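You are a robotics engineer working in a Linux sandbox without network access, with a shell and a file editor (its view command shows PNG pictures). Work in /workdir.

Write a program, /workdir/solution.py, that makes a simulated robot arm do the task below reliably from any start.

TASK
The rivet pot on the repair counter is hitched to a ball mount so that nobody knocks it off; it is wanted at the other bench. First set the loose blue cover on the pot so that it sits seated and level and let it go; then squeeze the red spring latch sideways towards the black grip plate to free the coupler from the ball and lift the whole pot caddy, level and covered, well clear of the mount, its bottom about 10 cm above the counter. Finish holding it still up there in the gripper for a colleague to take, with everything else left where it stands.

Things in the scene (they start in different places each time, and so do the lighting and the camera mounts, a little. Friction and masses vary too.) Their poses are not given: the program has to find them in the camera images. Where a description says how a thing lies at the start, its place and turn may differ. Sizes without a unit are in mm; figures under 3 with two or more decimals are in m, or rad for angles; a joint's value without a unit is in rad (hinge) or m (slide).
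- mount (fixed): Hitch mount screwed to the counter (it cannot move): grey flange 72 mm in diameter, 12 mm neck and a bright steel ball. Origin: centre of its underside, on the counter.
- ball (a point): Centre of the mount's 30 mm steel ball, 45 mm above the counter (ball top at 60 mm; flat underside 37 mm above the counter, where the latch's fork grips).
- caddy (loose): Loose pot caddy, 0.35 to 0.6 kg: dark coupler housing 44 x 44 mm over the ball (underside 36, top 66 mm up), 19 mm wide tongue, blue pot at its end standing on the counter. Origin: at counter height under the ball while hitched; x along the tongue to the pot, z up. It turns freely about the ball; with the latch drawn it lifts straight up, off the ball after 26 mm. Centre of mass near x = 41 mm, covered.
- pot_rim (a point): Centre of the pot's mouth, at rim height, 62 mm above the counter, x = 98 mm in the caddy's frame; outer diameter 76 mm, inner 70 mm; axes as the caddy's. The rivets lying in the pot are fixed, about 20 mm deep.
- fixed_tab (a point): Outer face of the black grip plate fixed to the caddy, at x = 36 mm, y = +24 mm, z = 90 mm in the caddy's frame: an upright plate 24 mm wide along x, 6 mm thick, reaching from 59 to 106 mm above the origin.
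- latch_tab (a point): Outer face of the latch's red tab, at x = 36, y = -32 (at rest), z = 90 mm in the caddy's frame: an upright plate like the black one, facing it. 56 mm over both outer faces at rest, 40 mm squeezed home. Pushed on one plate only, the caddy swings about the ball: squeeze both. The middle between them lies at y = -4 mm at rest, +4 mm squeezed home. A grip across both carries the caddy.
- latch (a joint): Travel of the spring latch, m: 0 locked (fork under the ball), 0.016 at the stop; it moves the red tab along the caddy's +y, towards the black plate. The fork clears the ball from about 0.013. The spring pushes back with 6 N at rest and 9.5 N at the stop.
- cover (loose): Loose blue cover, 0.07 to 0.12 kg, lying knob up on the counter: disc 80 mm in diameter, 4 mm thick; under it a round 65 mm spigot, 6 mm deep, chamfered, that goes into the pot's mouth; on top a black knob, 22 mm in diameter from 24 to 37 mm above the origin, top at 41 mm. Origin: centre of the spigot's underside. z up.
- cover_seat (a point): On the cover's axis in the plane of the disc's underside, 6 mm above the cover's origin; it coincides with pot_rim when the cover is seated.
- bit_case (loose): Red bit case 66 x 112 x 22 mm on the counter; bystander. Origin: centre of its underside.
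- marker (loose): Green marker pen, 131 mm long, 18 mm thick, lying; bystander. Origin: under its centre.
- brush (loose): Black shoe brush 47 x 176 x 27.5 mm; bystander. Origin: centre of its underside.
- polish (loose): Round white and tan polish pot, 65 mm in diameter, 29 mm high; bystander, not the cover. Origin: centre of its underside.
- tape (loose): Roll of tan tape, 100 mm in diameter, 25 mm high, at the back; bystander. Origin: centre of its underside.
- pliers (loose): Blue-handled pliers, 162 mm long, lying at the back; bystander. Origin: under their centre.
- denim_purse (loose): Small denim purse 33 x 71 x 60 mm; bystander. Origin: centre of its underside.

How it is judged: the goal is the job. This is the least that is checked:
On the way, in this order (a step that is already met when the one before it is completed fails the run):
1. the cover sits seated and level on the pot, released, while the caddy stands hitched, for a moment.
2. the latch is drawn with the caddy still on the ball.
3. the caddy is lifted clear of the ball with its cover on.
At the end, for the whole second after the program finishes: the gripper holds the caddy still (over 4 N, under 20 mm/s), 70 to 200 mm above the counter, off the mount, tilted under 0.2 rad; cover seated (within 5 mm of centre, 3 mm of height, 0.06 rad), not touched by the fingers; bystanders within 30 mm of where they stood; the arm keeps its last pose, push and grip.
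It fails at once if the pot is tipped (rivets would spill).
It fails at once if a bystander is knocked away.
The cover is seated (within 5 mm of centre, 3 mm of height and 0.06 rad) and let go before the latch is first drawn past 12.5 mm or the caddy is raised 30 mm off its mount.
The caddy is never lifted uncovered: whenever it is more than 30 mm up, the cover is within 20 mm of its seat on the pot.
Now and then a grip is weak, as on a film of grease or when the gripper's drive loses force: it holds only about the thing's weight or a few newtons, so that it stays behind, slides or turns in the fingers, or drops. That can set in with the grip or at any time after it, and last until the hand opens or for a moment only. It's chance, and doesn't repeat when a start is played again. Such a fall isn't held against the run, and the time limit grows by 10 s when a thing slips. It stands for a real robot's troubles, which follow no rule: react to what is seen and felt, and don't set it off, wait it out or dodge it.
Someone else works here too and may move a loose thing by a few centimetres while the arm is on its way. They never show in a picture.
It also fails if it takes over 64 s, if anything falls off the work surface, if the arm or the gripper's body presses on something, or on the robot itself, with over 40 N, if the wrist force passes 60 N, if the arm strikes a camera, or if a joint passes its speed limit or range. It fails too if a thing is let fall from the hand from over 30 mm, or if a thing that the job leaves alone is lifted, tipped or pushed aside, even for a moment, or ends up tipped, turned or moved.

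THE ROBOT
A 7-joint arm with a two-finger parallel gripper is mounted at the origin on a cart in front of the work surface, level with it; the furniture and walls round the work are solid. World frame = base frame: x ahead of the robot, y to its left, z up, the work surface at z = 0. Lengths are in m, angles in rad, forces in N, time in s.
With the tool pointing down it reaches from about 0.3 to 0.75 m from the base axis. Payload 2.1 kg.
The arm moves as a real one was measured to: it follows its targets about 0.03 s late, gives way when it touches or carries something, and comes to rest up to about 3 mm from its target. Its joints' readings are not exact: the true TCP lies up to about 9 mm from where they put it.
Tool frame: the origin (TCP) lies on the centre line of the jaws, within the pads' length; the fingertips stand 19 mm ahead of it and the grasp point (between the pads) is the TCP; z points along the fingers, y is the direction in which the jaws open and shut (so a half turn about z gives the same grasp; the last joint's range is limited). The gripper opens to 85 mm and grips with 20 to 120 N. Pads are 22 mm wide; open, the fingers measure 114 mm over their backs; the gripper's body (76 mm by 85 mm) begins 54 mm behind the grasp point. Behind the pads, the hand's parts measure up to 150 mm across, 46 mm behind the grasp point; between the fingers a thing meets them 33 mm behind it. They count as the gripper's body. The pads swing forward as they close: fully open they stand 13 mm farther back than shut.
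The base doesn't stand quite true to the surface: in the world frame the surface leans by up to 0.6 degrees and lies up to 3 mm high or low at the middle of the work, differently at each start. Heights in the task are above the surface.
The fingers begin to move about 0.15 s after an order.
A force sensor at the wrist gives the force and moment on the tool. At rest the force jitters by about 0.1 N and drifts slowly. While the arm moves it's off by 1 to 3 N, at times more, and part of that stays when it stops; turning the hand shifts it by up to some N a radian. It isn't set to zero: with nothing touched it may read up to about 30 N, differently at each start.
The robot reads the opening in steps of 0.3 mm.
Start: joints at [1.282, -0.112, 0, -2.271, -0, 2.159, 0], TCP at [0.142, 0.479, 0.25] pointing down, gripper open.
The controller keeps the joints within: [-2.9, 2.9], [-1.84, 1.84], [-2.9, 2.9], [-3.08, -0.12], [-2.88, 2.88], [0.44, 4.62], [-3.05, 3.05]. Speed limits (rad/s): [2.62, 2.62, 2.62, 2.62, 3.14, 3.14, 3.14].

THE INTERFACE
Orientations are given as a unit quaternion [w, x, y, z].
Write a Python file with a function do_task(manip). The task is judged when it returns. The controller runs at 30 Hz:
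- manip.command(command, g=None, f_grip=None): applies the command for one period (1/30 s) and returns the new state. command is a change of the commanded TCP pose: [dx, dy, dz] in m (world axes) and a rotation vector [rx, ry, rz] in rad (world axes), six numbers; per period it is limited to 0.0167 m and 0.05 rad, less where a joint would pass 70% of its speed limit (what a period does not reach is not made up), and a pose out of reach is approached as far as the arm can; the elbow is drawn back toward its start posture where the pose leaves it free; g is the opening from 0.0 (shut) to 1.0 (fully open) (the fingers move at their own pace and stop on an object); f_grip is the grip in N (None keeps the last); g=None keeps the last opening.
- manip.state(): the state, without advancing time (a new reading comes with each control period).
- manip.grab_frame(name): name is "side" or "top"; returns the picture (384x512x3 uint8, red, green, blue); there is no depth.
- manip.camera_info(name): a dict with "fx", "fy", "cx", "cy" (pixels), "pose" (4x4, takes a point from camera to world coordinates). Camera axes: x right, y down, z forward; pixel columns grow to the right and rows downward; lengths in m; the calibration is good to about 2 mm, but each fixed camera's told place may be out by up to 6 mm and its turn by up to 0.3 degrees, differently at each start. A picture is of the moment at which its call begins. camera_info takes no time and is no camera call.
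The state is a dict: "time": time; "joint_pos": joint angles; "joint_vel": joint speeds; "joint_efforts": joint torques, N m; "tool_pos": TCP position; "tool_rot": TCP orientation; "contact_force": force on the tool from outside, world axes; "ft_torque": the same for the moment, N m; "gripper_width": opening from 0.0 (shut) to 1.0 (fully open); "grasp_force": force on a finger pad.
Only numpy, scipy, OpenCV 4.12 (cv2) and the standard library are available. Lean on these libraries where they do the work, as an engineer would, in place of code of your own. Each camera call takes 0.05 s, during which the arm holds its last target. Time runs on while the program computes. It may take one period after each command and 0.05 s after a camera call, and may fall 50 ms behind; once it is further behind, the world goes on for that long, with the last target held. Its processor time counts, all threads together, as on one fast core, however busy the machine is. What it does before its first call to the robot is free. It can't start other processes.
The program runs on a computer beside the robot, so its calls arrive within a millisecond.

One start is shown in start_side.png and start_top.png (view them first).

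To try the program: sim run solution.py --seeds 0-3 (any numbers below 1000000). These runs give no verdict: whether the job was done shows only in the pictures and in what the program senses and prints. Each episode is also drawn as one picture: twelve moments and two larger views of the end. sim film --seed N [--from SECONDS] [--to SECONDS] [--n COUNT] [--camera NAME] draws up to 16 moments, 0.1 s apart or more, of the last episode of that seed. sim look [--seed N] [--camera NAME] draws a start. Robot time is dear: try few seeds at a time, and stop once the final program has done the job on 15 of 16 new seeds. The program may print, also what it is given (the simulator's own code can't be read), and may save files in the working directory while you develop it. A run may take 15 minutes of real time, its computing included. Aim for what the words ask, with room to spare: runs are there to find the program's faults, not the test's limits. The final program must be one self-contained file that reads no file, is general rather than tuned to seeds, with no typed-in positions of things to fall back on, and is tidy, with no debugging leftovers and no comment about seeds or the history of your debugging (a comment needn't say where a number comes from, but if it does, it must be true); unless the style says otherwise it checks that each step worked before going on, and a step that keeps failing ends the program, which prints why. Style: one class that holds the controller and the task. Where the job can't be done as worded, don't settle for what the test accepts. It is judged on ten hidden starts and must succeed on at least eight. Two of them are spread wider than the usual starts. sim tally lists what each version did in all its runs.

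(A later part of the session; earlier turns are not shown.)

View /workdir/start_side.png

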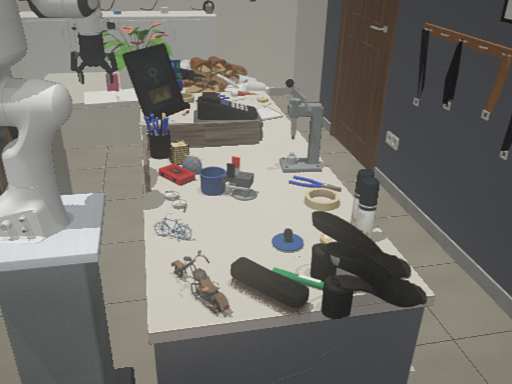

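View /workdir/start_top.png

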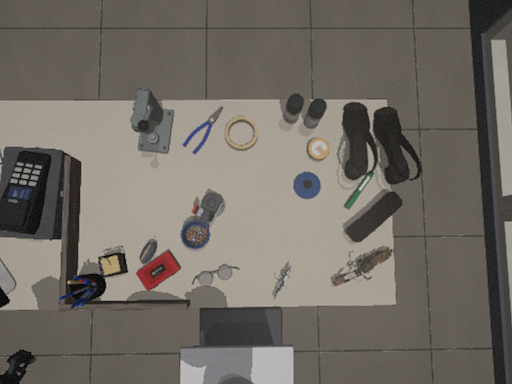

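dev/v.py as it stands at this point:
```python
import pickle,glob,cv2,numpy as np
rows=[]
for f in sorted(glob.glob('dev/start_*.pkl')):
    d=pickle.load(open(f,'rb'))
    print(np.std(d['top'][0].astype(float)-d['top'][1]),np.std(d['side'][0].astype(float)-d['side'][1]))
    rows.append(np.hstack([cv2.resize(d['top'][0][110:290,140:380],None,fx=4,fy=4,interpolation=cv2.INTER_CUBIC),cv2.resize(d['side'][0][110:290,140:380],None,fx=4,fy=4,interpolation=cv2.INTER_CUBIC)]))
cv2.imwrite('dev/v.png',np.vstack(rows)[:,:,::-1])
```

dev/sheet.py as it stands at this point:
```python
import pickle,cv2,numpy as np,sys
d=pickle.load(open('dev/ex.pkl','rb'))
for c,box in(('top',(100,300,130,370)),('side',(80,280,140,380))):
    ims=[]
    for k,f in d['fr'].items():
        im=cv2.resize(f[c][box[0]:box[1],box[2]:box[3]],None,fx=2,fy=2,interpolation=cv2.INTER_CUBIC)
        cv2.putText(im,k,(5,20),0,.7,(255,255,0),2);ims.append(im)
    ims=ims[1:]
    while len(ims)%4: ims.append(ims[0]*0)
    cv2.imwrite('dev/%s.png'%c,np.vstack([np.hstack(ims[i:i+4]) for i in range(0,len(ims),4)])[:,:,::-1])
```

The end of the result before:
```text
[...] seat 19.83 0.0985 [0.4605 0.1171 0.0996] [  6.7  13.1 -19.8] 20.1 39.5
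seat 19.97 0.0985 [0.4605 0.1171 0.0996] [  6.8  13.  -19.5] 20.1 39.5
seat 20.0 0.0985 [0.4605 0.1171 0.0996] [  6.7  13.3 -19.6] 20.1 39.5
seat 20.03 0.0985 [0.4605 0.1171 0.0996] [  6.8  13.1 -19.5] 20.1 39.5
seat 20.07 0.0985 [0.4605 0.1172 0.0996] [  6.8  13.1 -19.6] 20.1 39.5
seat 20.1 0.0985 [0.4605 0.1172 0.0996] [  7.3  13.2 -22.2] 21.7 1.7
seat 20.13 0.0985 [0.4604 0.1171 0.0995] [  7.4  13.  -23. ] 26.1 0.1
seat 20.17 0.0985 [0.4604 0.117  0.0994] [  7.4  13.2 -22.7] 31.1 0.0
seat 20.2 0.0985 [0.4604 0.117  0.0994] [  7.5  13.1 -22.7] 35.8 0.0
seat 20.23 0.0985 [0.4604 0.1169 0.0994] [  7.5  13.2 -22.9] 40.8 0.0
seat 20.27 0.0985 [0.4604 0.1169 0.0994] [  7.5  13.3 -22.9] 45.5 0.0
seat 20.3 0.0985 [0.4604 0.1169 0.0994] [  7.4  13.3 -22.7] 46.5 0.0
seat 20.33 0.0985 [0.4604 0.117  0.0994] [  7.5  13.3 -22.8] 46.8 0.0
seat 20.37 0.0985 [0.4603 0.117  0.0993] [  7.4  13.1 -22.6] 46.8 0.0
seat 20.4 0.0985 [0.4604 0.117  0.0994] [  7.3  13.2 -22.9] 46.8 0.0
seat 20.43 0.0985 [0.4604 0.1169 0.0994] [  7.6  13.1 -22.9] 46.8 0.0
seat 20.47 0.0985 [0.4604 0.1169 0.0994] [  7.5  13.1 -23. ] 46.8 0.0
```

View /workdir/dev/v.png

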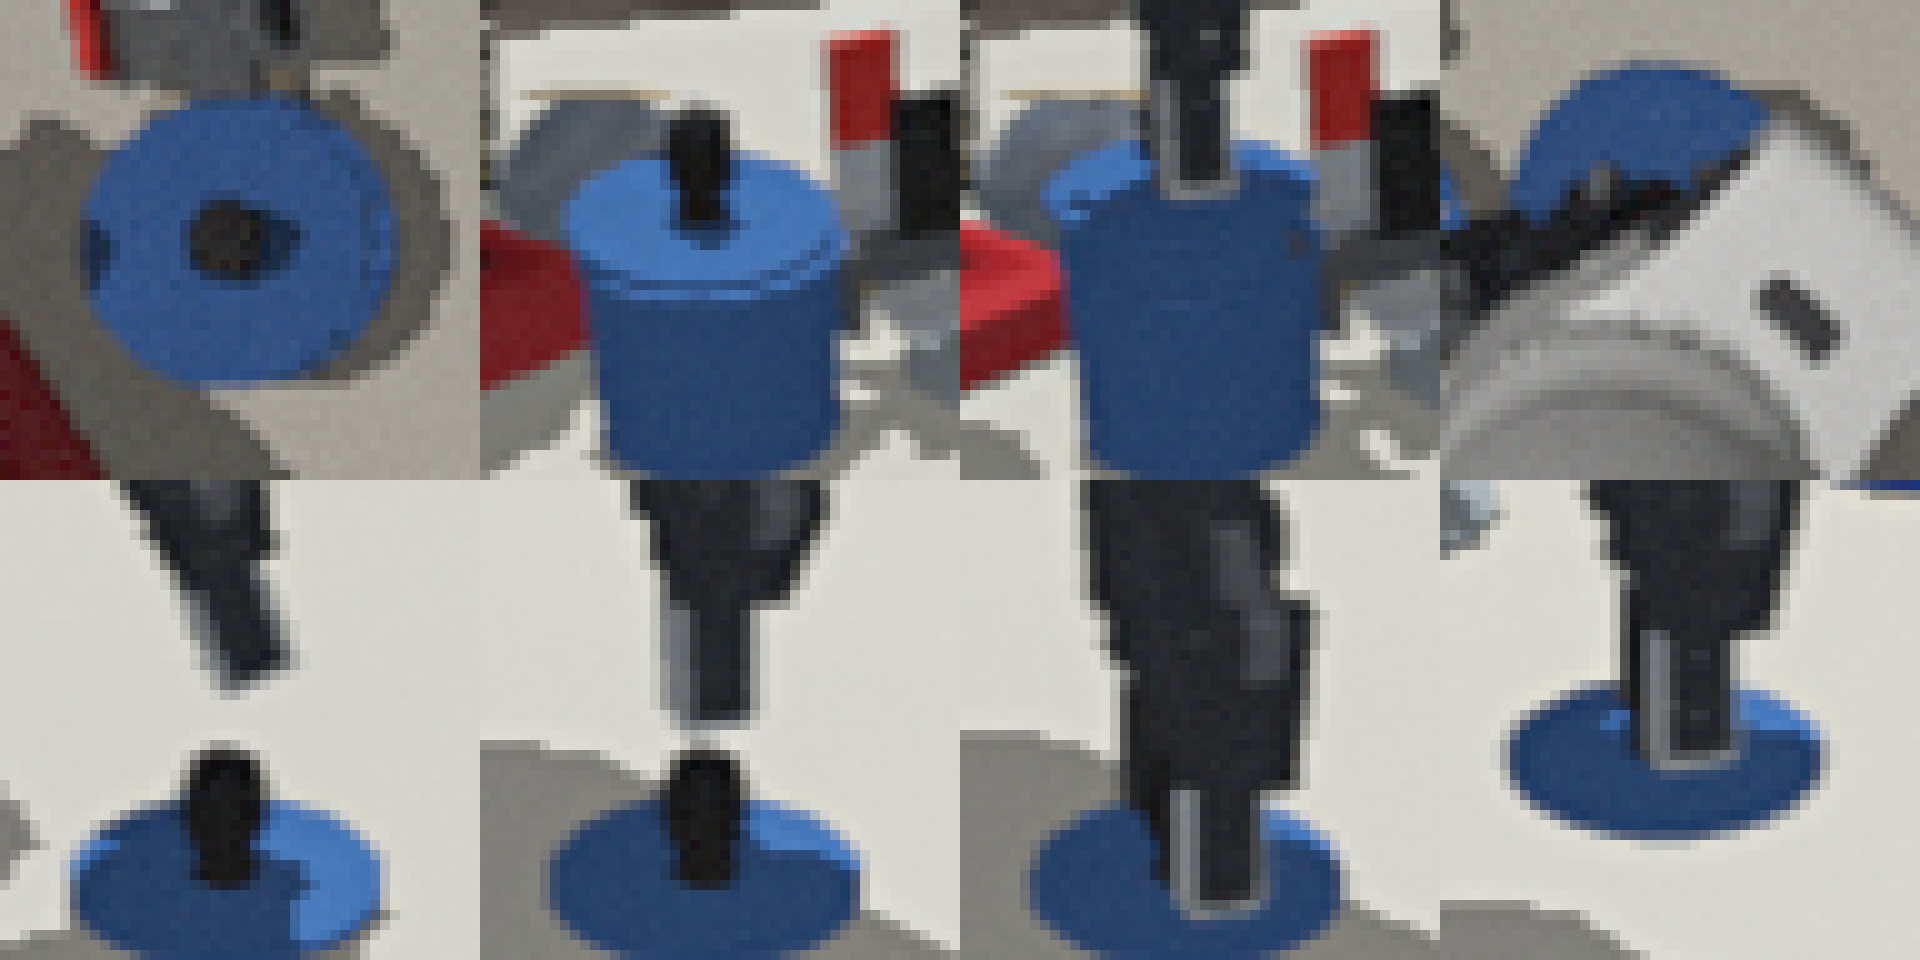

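```bash
cd /workdir; cat > solution.py <<'E'
"""Cover the rivet pot, draw the caddy's latch and lift the caddy off its ball mount.

Places are kept in a scene frame: the world as the top camera sees it, with the counter
at z = 0. The side camera and the arm are tied to that frame by measurement on the way.
A pose is a pair (position, Rotation); a shape is a list of convex parts, each an array
of points. A step that did not work raises RuntimeError; the hand then withdraws, the
scene is surveyed afresh and the job goes on from what is found.
"""

import itertools

import cv2
import numpy as np
from scipy.ndimage import map_coordinates
from scipy.optimize import least_squares
from scipy.spatial.transform import Rotation

RATE = 30
UP = np.array([0.0, 0.0, 1.0])
LEVEL = Rotation.identity()
MAX_FAILURES = 6

# Hand
STROKE = 0.085
PAD_HALF_WIDTH = 0.011
TIP_AHEAD = 0.019
KNOB_OPENING = 0.055
TAB_OPENING = 0.076
COVER_GRIP = 40.0
CADDY_GRIP = 80.0

# Cover, from the centre of its disc's underside
DISC_RADIUS = 0.040
DISC_TOP = 0.004
SPIGOT_DEPTH = 0.006
KNOB_HEIGHT = 0.0245

# Caddy, from the centre of the pot's rim
RIM_HEIGHT = 0.062
TABS_HEIGHT = 0.106
TABS_MIDDLE = np.array([-0.062, -0.004, 0.025])
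TABS_REST = 0.056
TABS_HOME = 0.040
LIFT_HEIGHT = 0.100

# How far a fit may expect to move a pose: x, y, z, tilt about x, tilt about y
RESTING = (0.01, 0.01, 0.0, 0.0, 0.0)
HELD = (0.004, 0.004, 0.004, 0.0, 0.0)
FALLEN = (0.01, 0.01, 0.01, 0.1, 0.2)
CARRIED = (0.005, 0.001, 0.01, 0.0, 0.2)


class CaddyJob:
    """The arm's controller, the perception and the task."""

    def __init__(self, manip):
        cv2.setNumThreads(1)
        self.manip = manip
        self.state = manip.state()
        self.goal = np.array(self.state["tool_pos"])
        self.attitude = Rotation.from_quat(self.state["tool_rot"], scalar_first=True)
        self.bias = np.zeros(3)  # scene position minus the arm's reading
        self.hand_located = False

        self.top = manip.camera_info("top")
        self.side = manip.camera_info("side")  # tied to the scene at the pot
        self.side_at_cover = self.side

        body = self.cylinder(0.0355, -RIM_HEIGHT + 0.001, -0.003)
        self.disc = [self.cylinder(DISC_RADIUS, 0.0, DISC_TOP)]
        self.lip = [self.cylinder(DISC_RADIUS, -0.003, 0.0)]
        self.open_pot = self.lip + [body]
        self.covered_pot = [self.cylinder(DISC_RADIUS, -0.003, DISC_TOP), body]
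        self.fingertips = [self.box((-0.009, 0.009), (-0.007, 0.007), (-0.015, TIP_AHEAD))]

        self.pot = None
        self.cover = None
        self.pictures = None
        self.seated = False
        self.caddy_lifted = False

    # ------------------------------------------------------------------ geometry

    @staticmethod
    def cylinder(radius, low, high):
        angles = np.linspace(0, 2 * np.pi, 48, endpoint=False)
        return np.array([(radius * np.cos(a), radius * np.sin(a), z)
                         for z in (low, high) for a in angles])

    @staticmethod
    def box(*spans):
        return np.array(list(itertools.product(*spans)))

    @staticmethod
    def place(pose, points):
        return pose[0] + pose[1].apply(points)

    @staticmethod
    def tilt(rotation):
        return np.arccos(np.clip(rotation.apply(UP)[2], -1, 1))

    @staticmethod
    def hand_attitude(heading, lean=0.0):
        """Fingers down, pads' width along heading, wrist leaning back about the jaw axis."""
        return Rotation.from_euler("ZYX", [heading, -lean, np.pi])

    @staticmethod
    def project(camera, points):
        local = (points - camera["pose"][:3, 3]) @ camera["pose"][:3, :3]
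        focal, centre = (camera["fx"], camera["fy"]), (camera["cx"], camera["cy"])
        return local[..., :2] / local[..., 2:] * focal + centre

    @staticmethod
    def unproject(camera, pixel, point, normal=UP):
        """Where a pixel's ray meets the plane through point."""
        eye = camera["pose"][:3, 3]
        ray = camera["pose"][:3, :3] @ [(pixel[0] - camera["cx"]) / camera["fx"],
                                        (pixel[1] - camera["cy"]) / camera["fy"], 1.0]
        return eye + ray * np.dot(point - eye, normal) / np.dot(ray, normal)

    @staticmethod
    def sight_line(camera, point):
        ray = point - camera["pose"][:3, 3]
        return ray / np.linalg.norm(ray)

    # ------------------------------------------------------------------ image measurement

    def grab(self, name):
        return self.manip.grab_frame(name).astype(np.float32)

    @staticmethod
    def blueness(picture):
        return picture[..., 2] - picture[..., 0]

    @staticmethod
    def sample(image, pixels):
        return map_coordinates(image, [pixels[..., 1], pixels[..., 0]], order=1, mode="nearest")

    def hulls(self, camera, shape, pose):
        """Per part, the corners of its silhouette: on the part and in the picture."""
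        result = []
        for part in shape:
            pixels = self.project(camera, self.place(pose, part)).astype(np.float32)
            order = cv2.convexHull(pixels, returnPoints=False)[:, 0]
            result.append((part[order], pixels[order]))
        return result

    def outline(self, camera, shape, pose, other=None):
        """Points along a shape's silhouette, with their outward normals in the picture.

        Stretches that overlap `other`, a (shape, pose) of the same colour, are left out.
        """
        hulls = self.hulls(camera, shape, pose)
        foreign = [(hull, 2.0) for _, hull in self.hulls(camera, *other)] if other else []
        points, normals = [], []
        for corners, hull in hulls:
            sides = np.roll(hull, -1, axis=0) - hull
            lengths = np.linalg.norm(sides, axis=1)
            ends = np.cumsum(lengths)
            along = np.arange(0.5, ends[-1], 1.2)
            k = np.searchsorted(ends, along)
            share = (1 - (ends[k] - along) / lengths[k])[:, None]
            masks = foreign + [(h, 0.7) for _, h in hulls if h is not hull]
            free = [all(cv2.pointPolygonTest(h, pixel, True) < -gap for h, gap in masks)
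                    for pixel in (hull[k] + share * sides[k]).tolist()]
            points.append((corners[k] + share * (np.roll(corners, -1, axis=0) - corners)[k])[free])
            normals.append((sides[k, ::-1] * (1, -1) / lengths[k, None])[free])
        return np.vstack(points), np.vstack(normals)

    def seek(self, view, pose, reach, normal=UP):
        """Slide a pose in a plane, by up to `reach` pixels, to where its outline shows best.

        A view is (camera, image in which the thing is bright, shape).
        """
        camera, image, shape = view
        points, normals = self.outline(camera, shape, pose)
        pixels = self.project(camera, self.place(pose, points))[::2]
        shifts = self.box(*[np.arange(-reach, reach + 1, 1.5)] * 2)
        inside = self.sample(image, shifts[:, None] + pixels - 1.5 * normals[::2])
        outside = self.sample(image, shifts[:, None] + pixels + 1.5 * normals[::2])
        score = np.clip(inside - np.maximum(outside, 0), 0, 50).mean(axis=1)
        pixel = self.project(camera, pose[0]) + shifts[score.argmax()]
        return self.unproject(camera, pixel, pose[0], normal), pose[1]

    def edges(self, view, pose, reach, other):
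        """The steepest fall in brightness across each outline point, where there is one."""
        camera, image, shape = view
        points, normals = self.outline(camera, shape, pose, other)
        pixels = self.project(camera, self.place(pose, points))
        steps = np.arange(-reach - 1, reach + 1.1, 0.25)
        profile = self.sample(image, pixels[:, None] + normals[:, None] * steps[:, None])
        fall, steps = profile[:, :-8] - profile[:, 8:], steps[4:-4]
        steepest, peak = steps[fall.argmax(axis=1)], fall.max(axis=1)
        weight = np.maximum(fall - peak[:, None] / 2, 0) * (abs(steps - steepest[:, None]) < 1.6)
        offset = weight @ steps / (weight.sum(axis=1) + 1e-9)
        found = (peak > 20) & (abs(steepest) < reach)
        return points[found], normals[found], (pixels + normals * offset[:, None])[found]

    def fit(self, views, pose, spread, other=None):
        """Refine a pose on the edges in all views; also count each view's matching edges."""
        def moved(x):
            change = x[:5] * spread
            return pose[0] + change[:3], Rotation.from_rotvec([*change[3:], 0]) * pose[1]

        def misfits(x):
            trial = moved(x)
            shrinks = 0.3 + 0.15 * x[5:]  # blur moves a dark thing's edges inwards, in pixels
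            return [np.sum((self.project(view[0], self.place(trial, points)) - seen) * normals, 1)
                    - shrink for view, (points, normals, seen), shrink in zip(views, edges, shrinks)]

        def cauchy_with_prior(x):
            misfit = np.concatenate(misfits(x))
            return np.r_[np.sign(misfit) * np.sqrt(np.log1p((misfit / 0.6) ** 2)), x]

        x = np.zeros(5 + len(views))
        for reach in (4, 2, 2):
            edges = [self.edges(view, moved(x), reach, other) for view in views]
            x = least_squares(cauchy_with_prior, x, ftol=1e-3).x
        return moved(x), [int(np.sum(abs(misfit) < 0.8)) for misfit in misfits(x)]

    def tie_side_camera(self, blue, shape, pose, reach):
        """The side camera, shifted to see a resting thing where the top camera does."""
        view = (self.side, blue, shape)
        seen, (matches,) = self.fit([view], self.seek(view, pose, reach), RESTING)
        if matches < 22:
            return self.side
        shift, sight = pose[0] - seen[0], self.sight_line(self.side, pose[0])
        mount = np.array(self.side["pose"])
        mount[:3, 3] += shift - sight * np.dot(shift, sight)
        return dict(self.side, pose=mount)

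    # ------------------------------------------------------------------ finding things

    def find_discs(self, blue):
        """Pixels of the open pot (a blue ring) and the cover (a blue disc); None if unseen."""
        mask = (blue > 22).astype(np.float32)
        radii = np.hypot(*np.mgrid[-20:21, -20:21]) * self.top["pose"][2, 3] / self.top["fx"]

        def blue_share(inner, outer):
            band = ((radii > inner) & (radii < outer)).astype(np.float32)
            return cv2.filter2D(mask, -1, band / band.sum())

        ring = blue_share(0.032, 0.038) - blue_share(0.045, 0.052)
        fill = blue_share(0.015, 0.024)
        peaks = [cv2.minMaxLoc(score) for score in (ring * (fill < 0.65), ring * (fill > 0.8))]
        return [pixel if score > 0.55 else None for _, score, _, pixel in peaks]

    def centroid(self, weight, shape, pose, margin):
        """Offset in pixels of the weight near a shape's top view from that view's middle."""
        (_, hull), = self.hulls(self.top, shape, pose)
        moments = cv2.moments(hull)
        middle = np.array([moments["m10"], moments["m01"]]) / moments["m00"]
        pixels = self.box(*[np.arange(-12, 13)] * 2) + np.round(middle)
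        near = [cv2.pointPolygonTest(hull, pixel, True) > -margin for pixel in pixels.tolist()]
        weights = self.sample(weight, pixels) * near
        if weights.sum() < 0.3 * moments["m00"]:
            raise RuntimeError("the knob or the red tab does not show from above")
        return np.average(pixels, axis=0, weights=weights) - middle

    def find_heading(self, picture, pot):
        """Turn the pot's pose about its axis so that the red tab and coupler are in place."""
        red = np.clip((picture[..., 0] - picture[..., 1:].max(axis=2) - 12) / 35, 0, 1)
        bright = picture.max(axis=2)
        dark = (bright < 0.7 * np.median(self.counter_patch(bright, pot[0]))) * (1 - red)
        tab = self.box((-0.074, -0.050), (-0.032, -0.026), (0.014, 0.044))
        tab_top = self.box(np.linspace(-0.071, -0.053, 5), [-0.029], [0.042])
        coupler = self.box(np.linspace(-0.115, -0.065, 6), np.linspace(-0.016, 0.016, 3), [0.0])

        def turned(angle):
            return pot[0], pot[1] * Rotation.from_rotvec(angle * UP)

        def seen(points, angle):
            return self.project(self.top, self.place(turned(angle), points))

        angle = max(np.arange(0, 2 * np.pi, 0.04),
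                    key=lambda a: self.sample(red, seen(tab_top, a)).mean()
                    + self.sample(dark, seen(coupler, a)).mean())
        for _ in range(3):
            per_radian = (seen(tab, angle + 0.01) - seen(tab, angle)).mean(axis=0) / 0.01
            offset = self.centroid(red, [tab], turned(angle), 1.5)
            angle += offset @ per_radian / (per_radian @ per_radian)
        return turned(angle)

    def counter_patch(self, image, point):
        """The top picture round a point, which is mostly bare counter."""
        column, row = self.project(self.top, point).astype(int)
        return image[max(row - 60, 0):row + 60, max(column - 60, 0):column + 60]

    def find_by_knob(self, blue, guess):
        """The cover's pose from its knob, which shows even where the disc blends with the pot."""
        knob = [self.cylinder(0.011, 0.012, 0.032)]
        black = np.clip((28 - blue) / 20, 0, 1)
        position, rotation = guess
        for margin in (4.0, 2.0, 1.5):
            offset = self.centroid(black, knob, (position, rotation), margin)
            position = self.unproject(self.top, self.project(self.top, position) + offset, position)
        return position, rotation

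    def survey(self):
        """With the arm out of the way, find the caddy and the cover."""
        self.pictures = self.grab("top"), self.grab("side")
        top, side = map(self.blueness, self.pictures)
        pot_pixel, cover_pixel = self.find_discs(top)
        if cover_pixel is None:
            raise RuntimeError("the cover is not to be seen lying knob up")
        if pot_pixel is not None:
            self.survey_apart(top, side, pot_pixel, cover_pixel)
        elif self.pot is not None:
            self.survey_covered(top, side, cover_pixel)
        else:
            raise RuntimeError("the pot is not to be seen")
        self.pot = self.find_heading(self.pictures[0], self.pot)

    def survey_apart(self, top, side, pot_pixel, cover_pixel):
        pot = self.unproject(self.top, pot_pixel, RIM_HEIGHT * UP), LEVEL
        cover = self.unproject(self.top, cover_pixel, SPIGOT_DEPTH * UP), LEVEL
        if self.caddy_lifted:
            self.pot = self.fit_fallen_pot(top, side, self.open_pot, pot)
        else:
            self.pot, _ = self.fit([(self.top, top, self.lip)], pot, RESTING)
            self.side = self.tie_side_camera(side, self.open_pot, self.pot, 10)
        self.cover, _ = self.fit([(self.top, top, self.disc)], cover, RESTING)
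        self.side_at_cover = self.tie_side_camera(side, self.disc, self.cover, 4)
        self.seated = False

    def survey_covered(self, top, side, cover_pixel):
        guess = self.unproject(self.top, cover_pixel, RIM_HEIGHT * UP), LEVEL
        if self.caddy_lifted:
            self.pot = self.fit_fallen_pot(top, side, self.covered_pot, guess)
            self.cover = self.find_by_knob(top, self.pot)
        else:
            self.cover = self.find_by_knob(top, guess)
            self.refind_pot(side, self.cover)
        self.side_at_cover = self.side
        offset = np.linalg.norm(self.cover[0] - self.pot[0])
        print(f"the cover lies {1000 * offset:.1f} mm from the pot's centre")
        self.seated = offset < 0.0045

    def fit_fallen_pot(self, top, side, shape, guess):
        """Place and tilt of a pot that may no longer stand on the counter."""
        views = [(self.top, top, shape[:1]), (self.side, side, shape)]
        starts = [(guess[0] + rise * UP, Rotation.from_rotvec([0, pitch, 0]))
                  for rise, pitch in ((0, 0), (0.005, -0.2), (0.01, 0.35))]
        pose, matches = max((self.fit(views, start, FALLEN) for start in starts),
                            key=lambda result: sum(result[1]))
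        if min(matches) < 30:
            raise RuntimeError("the caddy's pose cannot be made out")
        return pose

    def refind_pot(self, side, cover):
        """Follow the standing pot in the side picture, ignoring what the cover overlaps."""
        view = (self.side, side, self.open_pot)
        starts = (self.pot, self.seek(view, self.pot, 18))
        pot, (matches,) = max((self.fit([view], start, RESTING, (self.disc, cover))
                               for start in starts), key=lambda result: result[1])
        if matches < 20:
            raise RuntimeError("the pot does not show from the side")
        self.pot = pot

    def refind_cover(self):
        """Where the resting cover lies now, with the hand over it."""
        top, side = self.blueness(self.grab("top")), self.blueness(self.grab("side"))
        views = [(self.top, top, self.disc), (self.side_at_cover, side, self.disc)]
        pot = (self.open_pot, self.pot)
        cover, matches = self.fit(views, self.cover, RESTING, pot)
        if matches[1] < 35:
            moved = self.fit(views, self.seek(views[1], self.cover, 24), RESTING, pot)
            cover, matches = max((cover, matches), moved, key=lambda result: sum(result[1]))
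        if sum(matches) < 25:
            raise RuntimeError("the cover is no longer where it was")
        return cover

    # ------------------------------------------------------------------ arm control

    @property
    def tcp(self):
        return self.state["tool_pos"] + self.bias

    @property
    def target(self):
        return self.goal + self.bias

    @property
    def width(self):
        return self.state["gripper_width"] * STROKE

    def step(self, shift=(0, 0, 0), turn=LEVEL, trim=0.0, opening=None, grip=None):
        """One control period. `trim`, per axis, works off the arm's standing error."""
        actual = Rotation.from_quat(self.state["tool_rot"], scalar_first=True)
        lag = 0.1 * np.asarray(trim) * (self.goal - self.state["tool_pos"])
        twist = 0.1 * np.min(trim) * (self.attitude * actual.inv()).as_rotvec()
        self.state = self.manip.command(np.r_[shift + lag, turn.as_rotvec() + twist],
                                        None if opening is None else opening / STROKE, grip)
        self.goal = self.goal + shift
        self.attitude = turn * self.attitude

    def rest(self, seconds, **orders):
        """Hold still; return the force read at the end, as a zero for what follows."""
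        forces = []
        for _ in range(round(seconds * RATE)):
            self.step(**orders)
            forces.append(self.state["contact_force"])
        return np.mean(forces[-4:], axis=0)

    def settle(self, tolerance=0.0007):
        for period in range(RATE):
            self.step(trim=1.0)
            if period >= 5 and np.linalg.norm(self.target - self.tcp) < tolerance:
                break

    def move(self, position, attitude=None, speed=0.4, opening=None, limit=20.0, watch=None):
        """A straight minimum-jerk move, slow enough not to set the arm ringing."""
        travel = position - self.target
        turn = np.zeros(3) if attitude is None else (attitude * self.attitude.inv()).as_rotvec()
        distance = np.linalg.norm(travel)
        seconds = max(1.875 * distance / speed, 1.875 * np.linalg.norm(turn) / 1.2,
                      min(0.3 + 15 * distance, 0.9))
        phase = np.linspace(0, 1, int(seconds * RATE) + 2)
        zero = self.state["contact_force"]
        for share in np.diff(phase ** 3 * (10 - 15 * phase + 6 * phase ** 2)):
            self.step(share * travel, Rotation.from_rotvec(share * turn), opening=opening)
            if np.linalg.norm(self.state["contact_force"] - zero) > limit:
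                raise RuntimeError("the hand met something on its way")
            if watch:
                watch()

    def press(self, depth, zero, speed=0.02, force=5.0):
        """Go down by at most `depth` until something bears the hand; tell whether it did."""
        floor, borne = self.goal[2] - depth, 0
        while borne < 5 and self.goal[2] > floor:
            load = (self.state["contact_force"] - zero)[2] / force
            borne = borne + 1 if load > 0.6 else 0
            self.step(-UP * np.clip(1 - load, -1, 1) * speed / RATE, trim=(1, 1, 0))
        return borne == 5

    def give_way(self, zero):
        """This period's sideways shift that eases a sideways force on the hand."""
        force = (self.state["contact_force"] - zero) * (1, 1, 0)
        size = np.linalg.norm(force)
        return force / (size + 1e-9) * np.clip((size - 2.0) * 4e-5, 0, 5e-4)

    def close(self, grip):
        """Shut the fingers until they stop."""
        widths = []
        while len(widths) < 10 or (np.ptp(widths[-4:]) > 0.0004 and len(widths) < 2 * RATE):
            self.step(opening=0.0, grip=grip)
            widths.append(self.width)

    def holding(self):
        return self.width > 0.008 and self.state["grasp_force"] > 1.0

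    def withdraw(self):
        """Set down what is held, let go, and clear the cameras' view of the work."""
        if self.holding():
            self.press(self.target[2], self.rest(0.2), speed=0.04)
        self.rest(0.5, opening=TAB_OPENING if self.width > 0.03 else KNOB_OPENING)
        if self.pot is None:
            return
        clear = TABS_HEIGHT + 0.06
        if self.target[2] < clear:
            self.move(np.r_[self.target[:2], clear], limit=40.0)
        bearing = np.arctan2(self.pot[0][1], self.pot[0][0]) + 0.45
        self.move(np.array([0.41 * np.cos(bearing), 0.41 * np.sin(bearing), 0.21]),
                  self.hand_attitude(0.2, 0.1))

    # ------------------------------------------------------------------ the cover

    def sight_heading(self, point):
        """The heading that puts the jaw axis along the side camera's line of sight."""
        sight = self.sight_line(self.side, point)
        return np.arctan2(-sight[0], sight[1])

    def locate_hand(self, lean):
        """Show the shut fingertips to the side camera near the cover and correct the bias."""
        camera, cover = self.side_at_cover, self.cover[0]
        heading = self.sight_heading(cover)
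        across = np.array([np.cos(heading), np.sin(heading), 0.0])
        backdrop = self.pictures[1].max(axis=2)
        window = self.box(np.arange(-11, 12), np.arange(-9, 15))

        def plainness(spot):
            behind = self.sample(backdrop, self.project(camera, spot) + window)
            return np.percentile(behind, 3) - 300 * np.linalg.norm(spot - cover)

        spots = [cover + offset * across + 0.085 * UP for offset in (-0.02, 0.0, 0.02)]
        spots += [cover + offset * across + 0.15 * UP for offset in np.arange(-0.09, 0.08, 0.02)]
        spot = max(spots, key=plainness)
        self.approach(spot, self.hand_attitude(heading, lean), 0.0)
        self.rest(0.3)
        view = (camera, -60 * np.log(self.grab("side").max(axis=2) + 10) + 330, self.fingertips)
        expected = self.tcp, self.attitude
        start = self.seek(view, expected, 8, self.sight_line(camera, spot))
        seen, (matches,) = self.fit([view], start, HELD)
        if matches < 12:
            raise RuntimeError("the fingertips do not show from the side")
        self.bias += seen[0] - expected[0]
        self.hand_located = True

    def approach(self, position, attitude, opening):
        """Travel above everything on the counter, then come down to a position."""
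        above = np.r_[position[:2], max(position[2], TABS_HEIGHT + 0.05)]
        self.move(above, attitude, speed=0.48, opening=opening)
        if position[2] < above[2]:
            self.move(position)

    def roomy_heading(self):
        """A heading for gripping the knob that keeps the knuckles off the cover's neighbours."""
        picture, cover = self.pictures[0], self.cover[0]
        bright = picture.max(axis=2)
        taken = ((bright < 0.45 * np.median(self.counter_patch(bright, cover)))
                 | (self.blueness(picture) > 22)).astype(np.float32)
        knuckles = self.box(np.linspace(-0.04, 0.01, 6), np.linspace(0.046, 0.07, 4), [0.04])
        knuckles = np.vstack([knuckles, knuckles * (1, -1, 1)])
        usual = self.sight_heading(cover)

        def crowding(change):
            points = self.place((cover, Rotation.from_rotvec((usual + change) * UP)), knuckles)
            return self.sample(taken, self.project(self.top, points)).mean() + 0.05 * abs(change)

        return usual + min(np.linspace(-1.2, 1.2, 9), key=crowding)

    def staging_point(self):
        """Beside the pot, on the cover's side, from where the way in passes the tabs."""
        side = self.pot[1].inv().apply(self.cover[0] - self.pot[0])[1]
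        offset = [0.004, -0.095 if side < -0.04 else 0.095, SPIGOT_DEPTH + 0.014]
        return self.place(self.pot, offset)

    def check_knob_held(self):
        if not 0.012 < self.width < 0.028:
            raise RuntimeError("the knob is not in the fingers")

    def pick_cover(self, lean):
        """Grip the knob; return the cover's position in the hand's frame."""
        on_counter = self.cover[0][2] < RIM_HEIGHT / 2
        heading = self.roomy_heading() if on_counter else self.sight_heading(self.cover[0])
        attitude = self.cover[1] * self.hand_attitude(heading, lean)
        tips_below = TIP_AHEAD * np.cos(lean) + PAD_HALF_WIDTH * np.sin(lean)
        grip_height = DISC_TOP + 0.0025 + tips_below
        open_tips_below = tips_below - 0.004 * np.cos(lean)

        def grip_point():
            knob = self.place(self.cover, KNOB_HEIGHT * UP)
            return knob - attitude.apply(UP) * (grip_height - KNOB_HEIGHT) / np.cos(lean)

        hover = grip_point() + 0.04 * UP
        if np.linalg.norm((hover - self.target)[:2]) > 0.03:
            self.approach(hover, attitude, KNOB_OPENING)
        for _ in range(3):
            if on_counter:
                self.cover = self.refind_cover()
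            self.move(grip_point() + 0.04 * UP, attitude, opening=KNOB_OPENING)
            self.move(grip_point() + 0.006 * UP, limit=12.0)
            zero = self.rest(0.2, trim=1.0)
            if not on_counter or np.linalg.norm(self.refind_cover()[0] - self.cover[0]) < 0.004:
                break
            self.move(self.target + 0.04 * UP)
        else:
            raise RuntimeError("the cover does not stay in one place")

        if not self.press(0.03, zero):
            raise RuntimeError("the fingertips did not find the cover's disc")
        rise = self.cover[0][2] + DISC_TOP + open_tips_below - self.tcp[2]
        if abs(rise) > 0.012:
            raise RuntimeError("the fingertips met something other than the cover's disc")
        self.bias[2] += rise
        self.move(grip_point())
        self.rest(0.2, trim=1.0)
        self.close(COVER_GRIP)
        self.check_knob_held()
        if self.state["grasp_force"] < COVER_GRIP / 2:
            raise RuntimeError("the grip on the knob is weak")

        jaw_axis = attitude.apply([0, 1, 0])
        if on_counter:
            self.cover = self.refind_cover()
            self.bias += jaw_axis * np.dot(self.cover[0] - self.tcp, jaw_axis)
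        return attitude.inv().apply(self.cover[0] - self.tcp) * (1, 0, 1)

    def seat_cover(self):
        """Fetch the cover, set it in the pot's mouth and let go."""
        staging = self.staging_point()
        nearest = min(np.hypot(*point[:2]) for point in (staging, self.pot[0], self.cover[0]))
        lean = np.clip((nearest - 0.295) / 0.26, 0.15, 0.4)  # as far as the elbow can fold
        if not self.hand_located:
            self.locate_hand(lean)
        in_hand = self.pick_cover(lean)
        attitude = self.hand_attitude(self.sight_heading(self.pot[0]), lean)
        if self.caddy_lifted:
            attitude = Rotation.align_vectors(self.pot[1].apply(UP), UP)[0] * attitude

        def carry(position, **options):
            self.move(position - attitude.apply(in_hand), attitude,
                      watch=self.check_knob_held, **options)

        def held_cover():
            return self.tcp + attitude.apply(in_hand), self.pot[1]

        way = np.linspace(self.cover[0], staging, 30) - self.place(self.pot, TABS_MIDDLE)
        over_tabs = np.linalg.norm(way[:, :2], axis=1).min() < 0.06 + 0.015 * (way[0, 2] < -0.05)
        height = TABS_HEIGHT + 0.02 if over_tabs else staging[2]
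        self.move(self.target + (height - self.cover[0][2]) * UP, watch=self.check_knob_held)
        carry(np.r_[staging[:2], height])
        if over_tabs:
            carry(staging)
        self.rest(0.25)

        view = (self.top, self.blueness(self.grab("top")), self.disc)
        seen, _ = self.fit([view], held_cover(), (0.003, 0.004, 0, 0, 0), (self.lip, self.pot))
        self.bias += seen[0] - held_cover()[0]
        carry(self.place(self.pot, (SPIGOT_DEPTH + 0.014) * UP), limit=8.0)
        self.settle()

        side = self.blueness(self.grab("side"))
        seen, _ = self.fit([(self.side, side, self.disc)], held_cover(),
                           (0.003, 0.0005, 0.004, 0, 0), (self.open_pot, self.pot))
        self.bias += seen[0] - held_cover()[0]
        before = self.pot[0]
        self.refind_pot(side, seen)
        if np.linalg.norm(self.pot[0] - before) < 0.004:
            self.pot = before, self.pot[1]
        carry(self.place(self.pot, (SPIGOT_DEPTH + 0.006) * UP), limit=8.0)
        self.settle()

        zero = self.rest(0.15)
        if not self.press(0.03, zero):
            raise RuntimeError("the cover did not come down on the pot")
        proud = held_cover()[0][2] - self.pot[0][2]
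        print(f"the cover came to rest {1000 * proud:.1f} mm above its seat")
        if proud > 0.0025:
            self.feel_for_mouth(zero)
        self.rest(0.5, opening=KNOB_OPENING)

    def feel_for_mouth(self, zero):
        """Circle with the cover pressed lightly on the rim until its spigot drops in."""
        height = self.tcp[2]
        phase = np.linspace(0, 1, 3 * RATE)
        radius = 0.005 * np.minimum(1, 5 * np.minimum(phase, 1 - phase))
        path = radius[:, None] * np.c_[np.cos(4 * np.pi * phase), np.sin(4 * np.pi * phase), 0 * phase]
        for shift in np.diff(path, axis=0):
            load = (self.state["contact_force"] - zero)[2] / 3.0
            self.step(shift - UP * np.clip(1 - load, -1, 1) * 0.012 / RATE)
            if self.tcp[2] < height - 0.003:
                break
        self.press(0.01, zero)

    # ------------------------------------------------------------------ the caddy

    def check_latch_held(self):
        if not TABS_HOME - 0.005 < self.width < TABS_HOME + 0.002:
            raise RuntimeError(f"the latch is not held home (opening {1000 * self.width:.0f} mm)")

    def draw_latch(self):
        """Straddle both tabs and squeeze them home; return the force reading's zero."""
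        forward = self.pot[1].apply([-1, 0, 0])
        backwards = 0.0 if forward[0] > -0.3 else np.pi
        attitude = self.pot[1] * self.hand_attitude(np.pi + backwards)
        grip_point = self.place(self.pot, TABS_MIDDLE + (0.003, 0, 0))
        self.approach(grip_point + self.pot[1].apply(0.06 * UP), attitude, TAB_OPENING)
        self.rest(0.1)
        view = (self.side, self.blueness(self.grab("side")), self.covered_pot)
        pot, (matches,) = self.fit([view], self.pot, RESTING)
        if matches < 30 or np.linalg.norm(pot[0] - self.pot[0]) > 0.006:
            raise RuntimeError("the caddy is no longer where it was")
        self.move(grip_point, limit=12.0)
        self.settle()
        zero = self.rest(0.3, opening=TABS_REST + 0.004, grip=CADDY_GRIP)

        # Only the red tab travels, so the hand follows the middle between the two.
        towards_plate = self.pot[1].apply([0, 1, 0])
        followed = 0.0
        for opening in np.linspace(TABS_REST + 0.004, TABS_HOME - 0.008, 40):
            self.step(opening=opening) if self.width > TABS_REST else None
            travel = np.clip(TABS_REST - self.width, 0, TABS_REST - TABS_HOME) / 2
            self.step((travel - followed) * towards_plate + self.give_way(zero), opening=opening)
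            followed = travel
        for _ in range(RATE // 2):
            self.step(self.give_way(zero), opening=0.0)
        self.check_latch_held()
        if self.state["grasp_force"] < CADDY_GRIP / 2:
            raise RuntimeError("the grip on the tabs is weak")
        return zero

    def raise_off_ball(self, height, seconds, zero):
        """Lift straight up, giving way sideways so that the coupler does not bind."""
        phase = np.linspace(0, np.pi, round(seconds * RATE))
        for rise in np.diff(height * (1 - np.cos(phase)) / 2):
            self.step(rise * UP + self.give_way(zero))
            self.check_latch_held()
            if (self.state["contact_force"] - zero)[2] < -22.0:
                raise RuntimeError("the coupler does not come off the ball")

    def carried_pot(self, expected):
        """The pot's pose in the hand, from the side camera."""
        view = (self.side, self.blueness(self.grab("side")), self.covered_pot)
        pot, (matches,) = self.fit([view], self.seek(view, expected, 9, np.array([0, 1, 0])), CARRIED)
        if matches < 35:
            raise RuntimeError("the covered pot is not where the hand should hold it")
        return pot

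    def lift_caddy(self):
        """Draw the latch, lift the caddy and make sure that it hangs level and still."""
        zero = self.draw_latch()
        in_hand = self.attitude.inv().apply(self.pot[0] - self.tcp)
        in_hand[1] = np.sign(in_hand[1]) * 0.004

        def expected():
            return self.tcp + self.attitude.apply(in_hand)

        self.raise_off_ball(0.016, 0.8, zero)
        self.rest(0.15)
        pot = self.carried_pot((expected(), self.pot[1]))
        if expected()[2] - pot[0][2] > 0.007:
            raise RuntimeError("the caddy stays behind")
        self.caddy_lifted = True
        self.raise_off_ball(LIFT_HEIGHT + RIM_HEIGHT - pot[0][2], 1.8, zero)

        for _ in range(4):
            self.rest(0.3, trim=1.0)
            self.check_latch_held()
            pot = self.carried_pot((expected(), pot[1]))
            slid = np.linalg.norm(expected() - pot[0])
            in_hand = self.attitude.inv().apply(pot[0] - self.tcp)
            short = LIFT_HEIGHT + RIM_HEIGHT - pot[0][2]
            if self.tilt(pot[1]) > 0.06 or abs(short) > 0.008:
                upright = Rotation.align_vectors(UP, pot[1].apply(UP))[0]
                self.move(self.target + short * UP, upright * self.attitude, watch=self.check_latch_held)
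                pot = pot[0], upright * pot[1]
            elif slid < 0.002 and self.state["grasp_force"] > CADDY_GRIP / 2:
                print(f"holding the caddy {1000 * (pot[0][2] - RIM_HEIGHT):.0f} mm up, "
                      f"tilted {self.tilt(pot[1]):.2f} rad, gripped with {self.state['grasp_force']:.0f} N")
                return
        raise RuntimeError("the caddy does not hang still and level")

    # ------------------------------------------------------------------ the task

    def run(self):
        failures = 0
        while True:
            try:
                self.survey()
                if self.seated:
                    self.lift_caddy()
                    return
                self.seat_cover()
            except RuntimeError as why:
                print(f"{self.state['time']:.1f} s: {why}")
                failures += 1
            self.withdraw()
            if failures == MAX_FAILURES:
                print("giving up")
                return


def do_task(manip):
    CaddyJob(manip).run()
E
sed -i '/self.step(opening=opening) if self.width/d' solution.py
cat > dev/harness.py <<'E'

# ---- development harness: records states, frames and fits
import pickle as _pk, time as _t
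class _Rec:
    def __init__(s,m): s.m=m; s.log=[]; s.frames=[]; s.ev=[]
    def command(s,c,g=None,f=None):
        st=s.m.command(c,g,f); s.log.append(dict(st,g=g,c=np.array(c))); return st
    def state(s): return s.m.state()
    def camera_info(s,n): return s.m.camera_info(n)
    def grab_frame(s,n):
        st=s.m.state(); im=s.m.grab_frame(n); s.frames.append((st['time'],n,im,st)); return im
class _Dev(CaddyJob):
    def fit(self,views,pose,spread,other=None):
        import sys
        r=super().fit(views,pose,spread,other)
        who=sys._getframe(1).f_code.co_name
        if who.startswith('<'): who=sys._getframe(2).f_code.co_name
        self.manip.ev.append((self.state['time'],who,views,pose,r,other))
        if _VERB: print('   %.1f %s'%(self.state['time'],who),(r[0][0]*1000).round(1),'d',((r[0][0]-pose[0])*1000).round(1),r[1],'tilt %.2f'%self.tilt(r[0][1]),'bias',(self.bias*1000).round(1))
        return r
_VERB=True
#INJECT
def do_task(manip):
    np.set_printoptions(suppress=True,linewidth=200)
    r=_Rec(manip); j=_Dev(r)
    try: j.run()
    finally:
        _pk.dump(dict(log=r.log,frames=r.frames,ev=r.ev,cams={n:manip.camera_info(n) for n in('top','side')}),open('/workdir/dev/rec_%d.pkl'%int(_t.time()*1000),'wb'))
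E
cat > dev/off.py <<'E'
import sys,pickle,glob,time; sys.path.insert(0,'.')
import numpy as np, solution as S
np.set_printoptions(precision=4,suppress=True)
class M:
    def __init__(s,cams,fr,st): s.c=cams;s.f=fr;s.s=st
    def state(s): return s.s
    def camera_info(s,n): return s.c[n]
    def grab_frame(s,n): return s.f[n]
for f in sorted(glob.glob('dev/start_*.pkl')):
    d=pickle.load(open(f,'rb'))
    j=S.CaddyJob(M({n:d[n+'_info'] for n in('top','side')},{n:d[n][0] for n in('top','side')},d['state']))
    t=time.process_time();j.survey();print(time.process_time()-t,j.pot[0],j.pot[1].as_rotvec(),j.cover[0],j.side['pose'][:3,3]-d['side_info']['pose'][:3,3],j.side_at_cover['pose'][:3,3]-d['side_info']['pose'][:3,3],j.roomy_heading(),j.staging_point())
d=pickle.load(open('dev/ex.pkl','rb'));m=M(d['cams'],d['fr']['start'],d['fr']['start']['state']);j=S.CaddyJob(m);j.survey()
m.f=d['fr']['touch'];print(j.refind_cover()[0]);m.f=d['fr']['grip'];print(j.refind_cover()[0])
from scipy.spatial.transform import Rotation as R
for k in('shut','shut tilt'):
    m.f=d['fr'][k];st=m.f['state'];e=(st['tool_pos'],R.from_quat(st['tool_rot'],scalar_first=True))
    v=(j.side_at_cover,-60*np.log(j.grab('side').max(2)+10)+330,j.fingertips)
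    s=j.seek(v,e,8,j.sight_line(j.side,e[0]));r=j.fit([v],s,S.HELD);print(k,s[0]-e[0],r[0][0]-e[0],r[1])
m.f=d['fr']['left'];j.survey();print(j.pot[0],j.pot[1].as_rotvec(),j.cover[0])
E
python3 dev/off.py
```

```text
0.2594560370000001 [0.4607 0.1164 0.062 ] [-0.     -0.     -2.9255] [ 0.5606 -0.1857  0.006 ] [ 0.0061 -0.0017 -0.0021] [ 0.0054 -0.0004 -0.0003] -0.2576017530163289 [0.4771 0.0228 0.082 ]
0.25351859200000026 [0.5224 0.1899 0.062 ] [0.     0.     2.9833] [ 0.5693 -0.1439  0.006 ] [-0.0088  0.0037  0.0054] [-0.0091  0.0049  0.0071] -0.2516060092139114 [0.5035 0.0967 0.082 ]
[ 0.5607 -0.1864  0.006 ]
[ 0.5609 -0.1794  0.006 ]
shut [ 0.0025 -0.0001  0.001 ] [ 0.0016 -0.0008 -0.0003] [22]
shut tilt [ 0.0025 -0.0001  0.001 ] [ 0.0019 -0.0006 -0.0004] [21]
the cover lies 4.3 mm from the pot's centre
[0.4604 0.1158 0.062 ] [ 0.      0.     -2.9197] [0.4601 0.1201 0.062 ]
```

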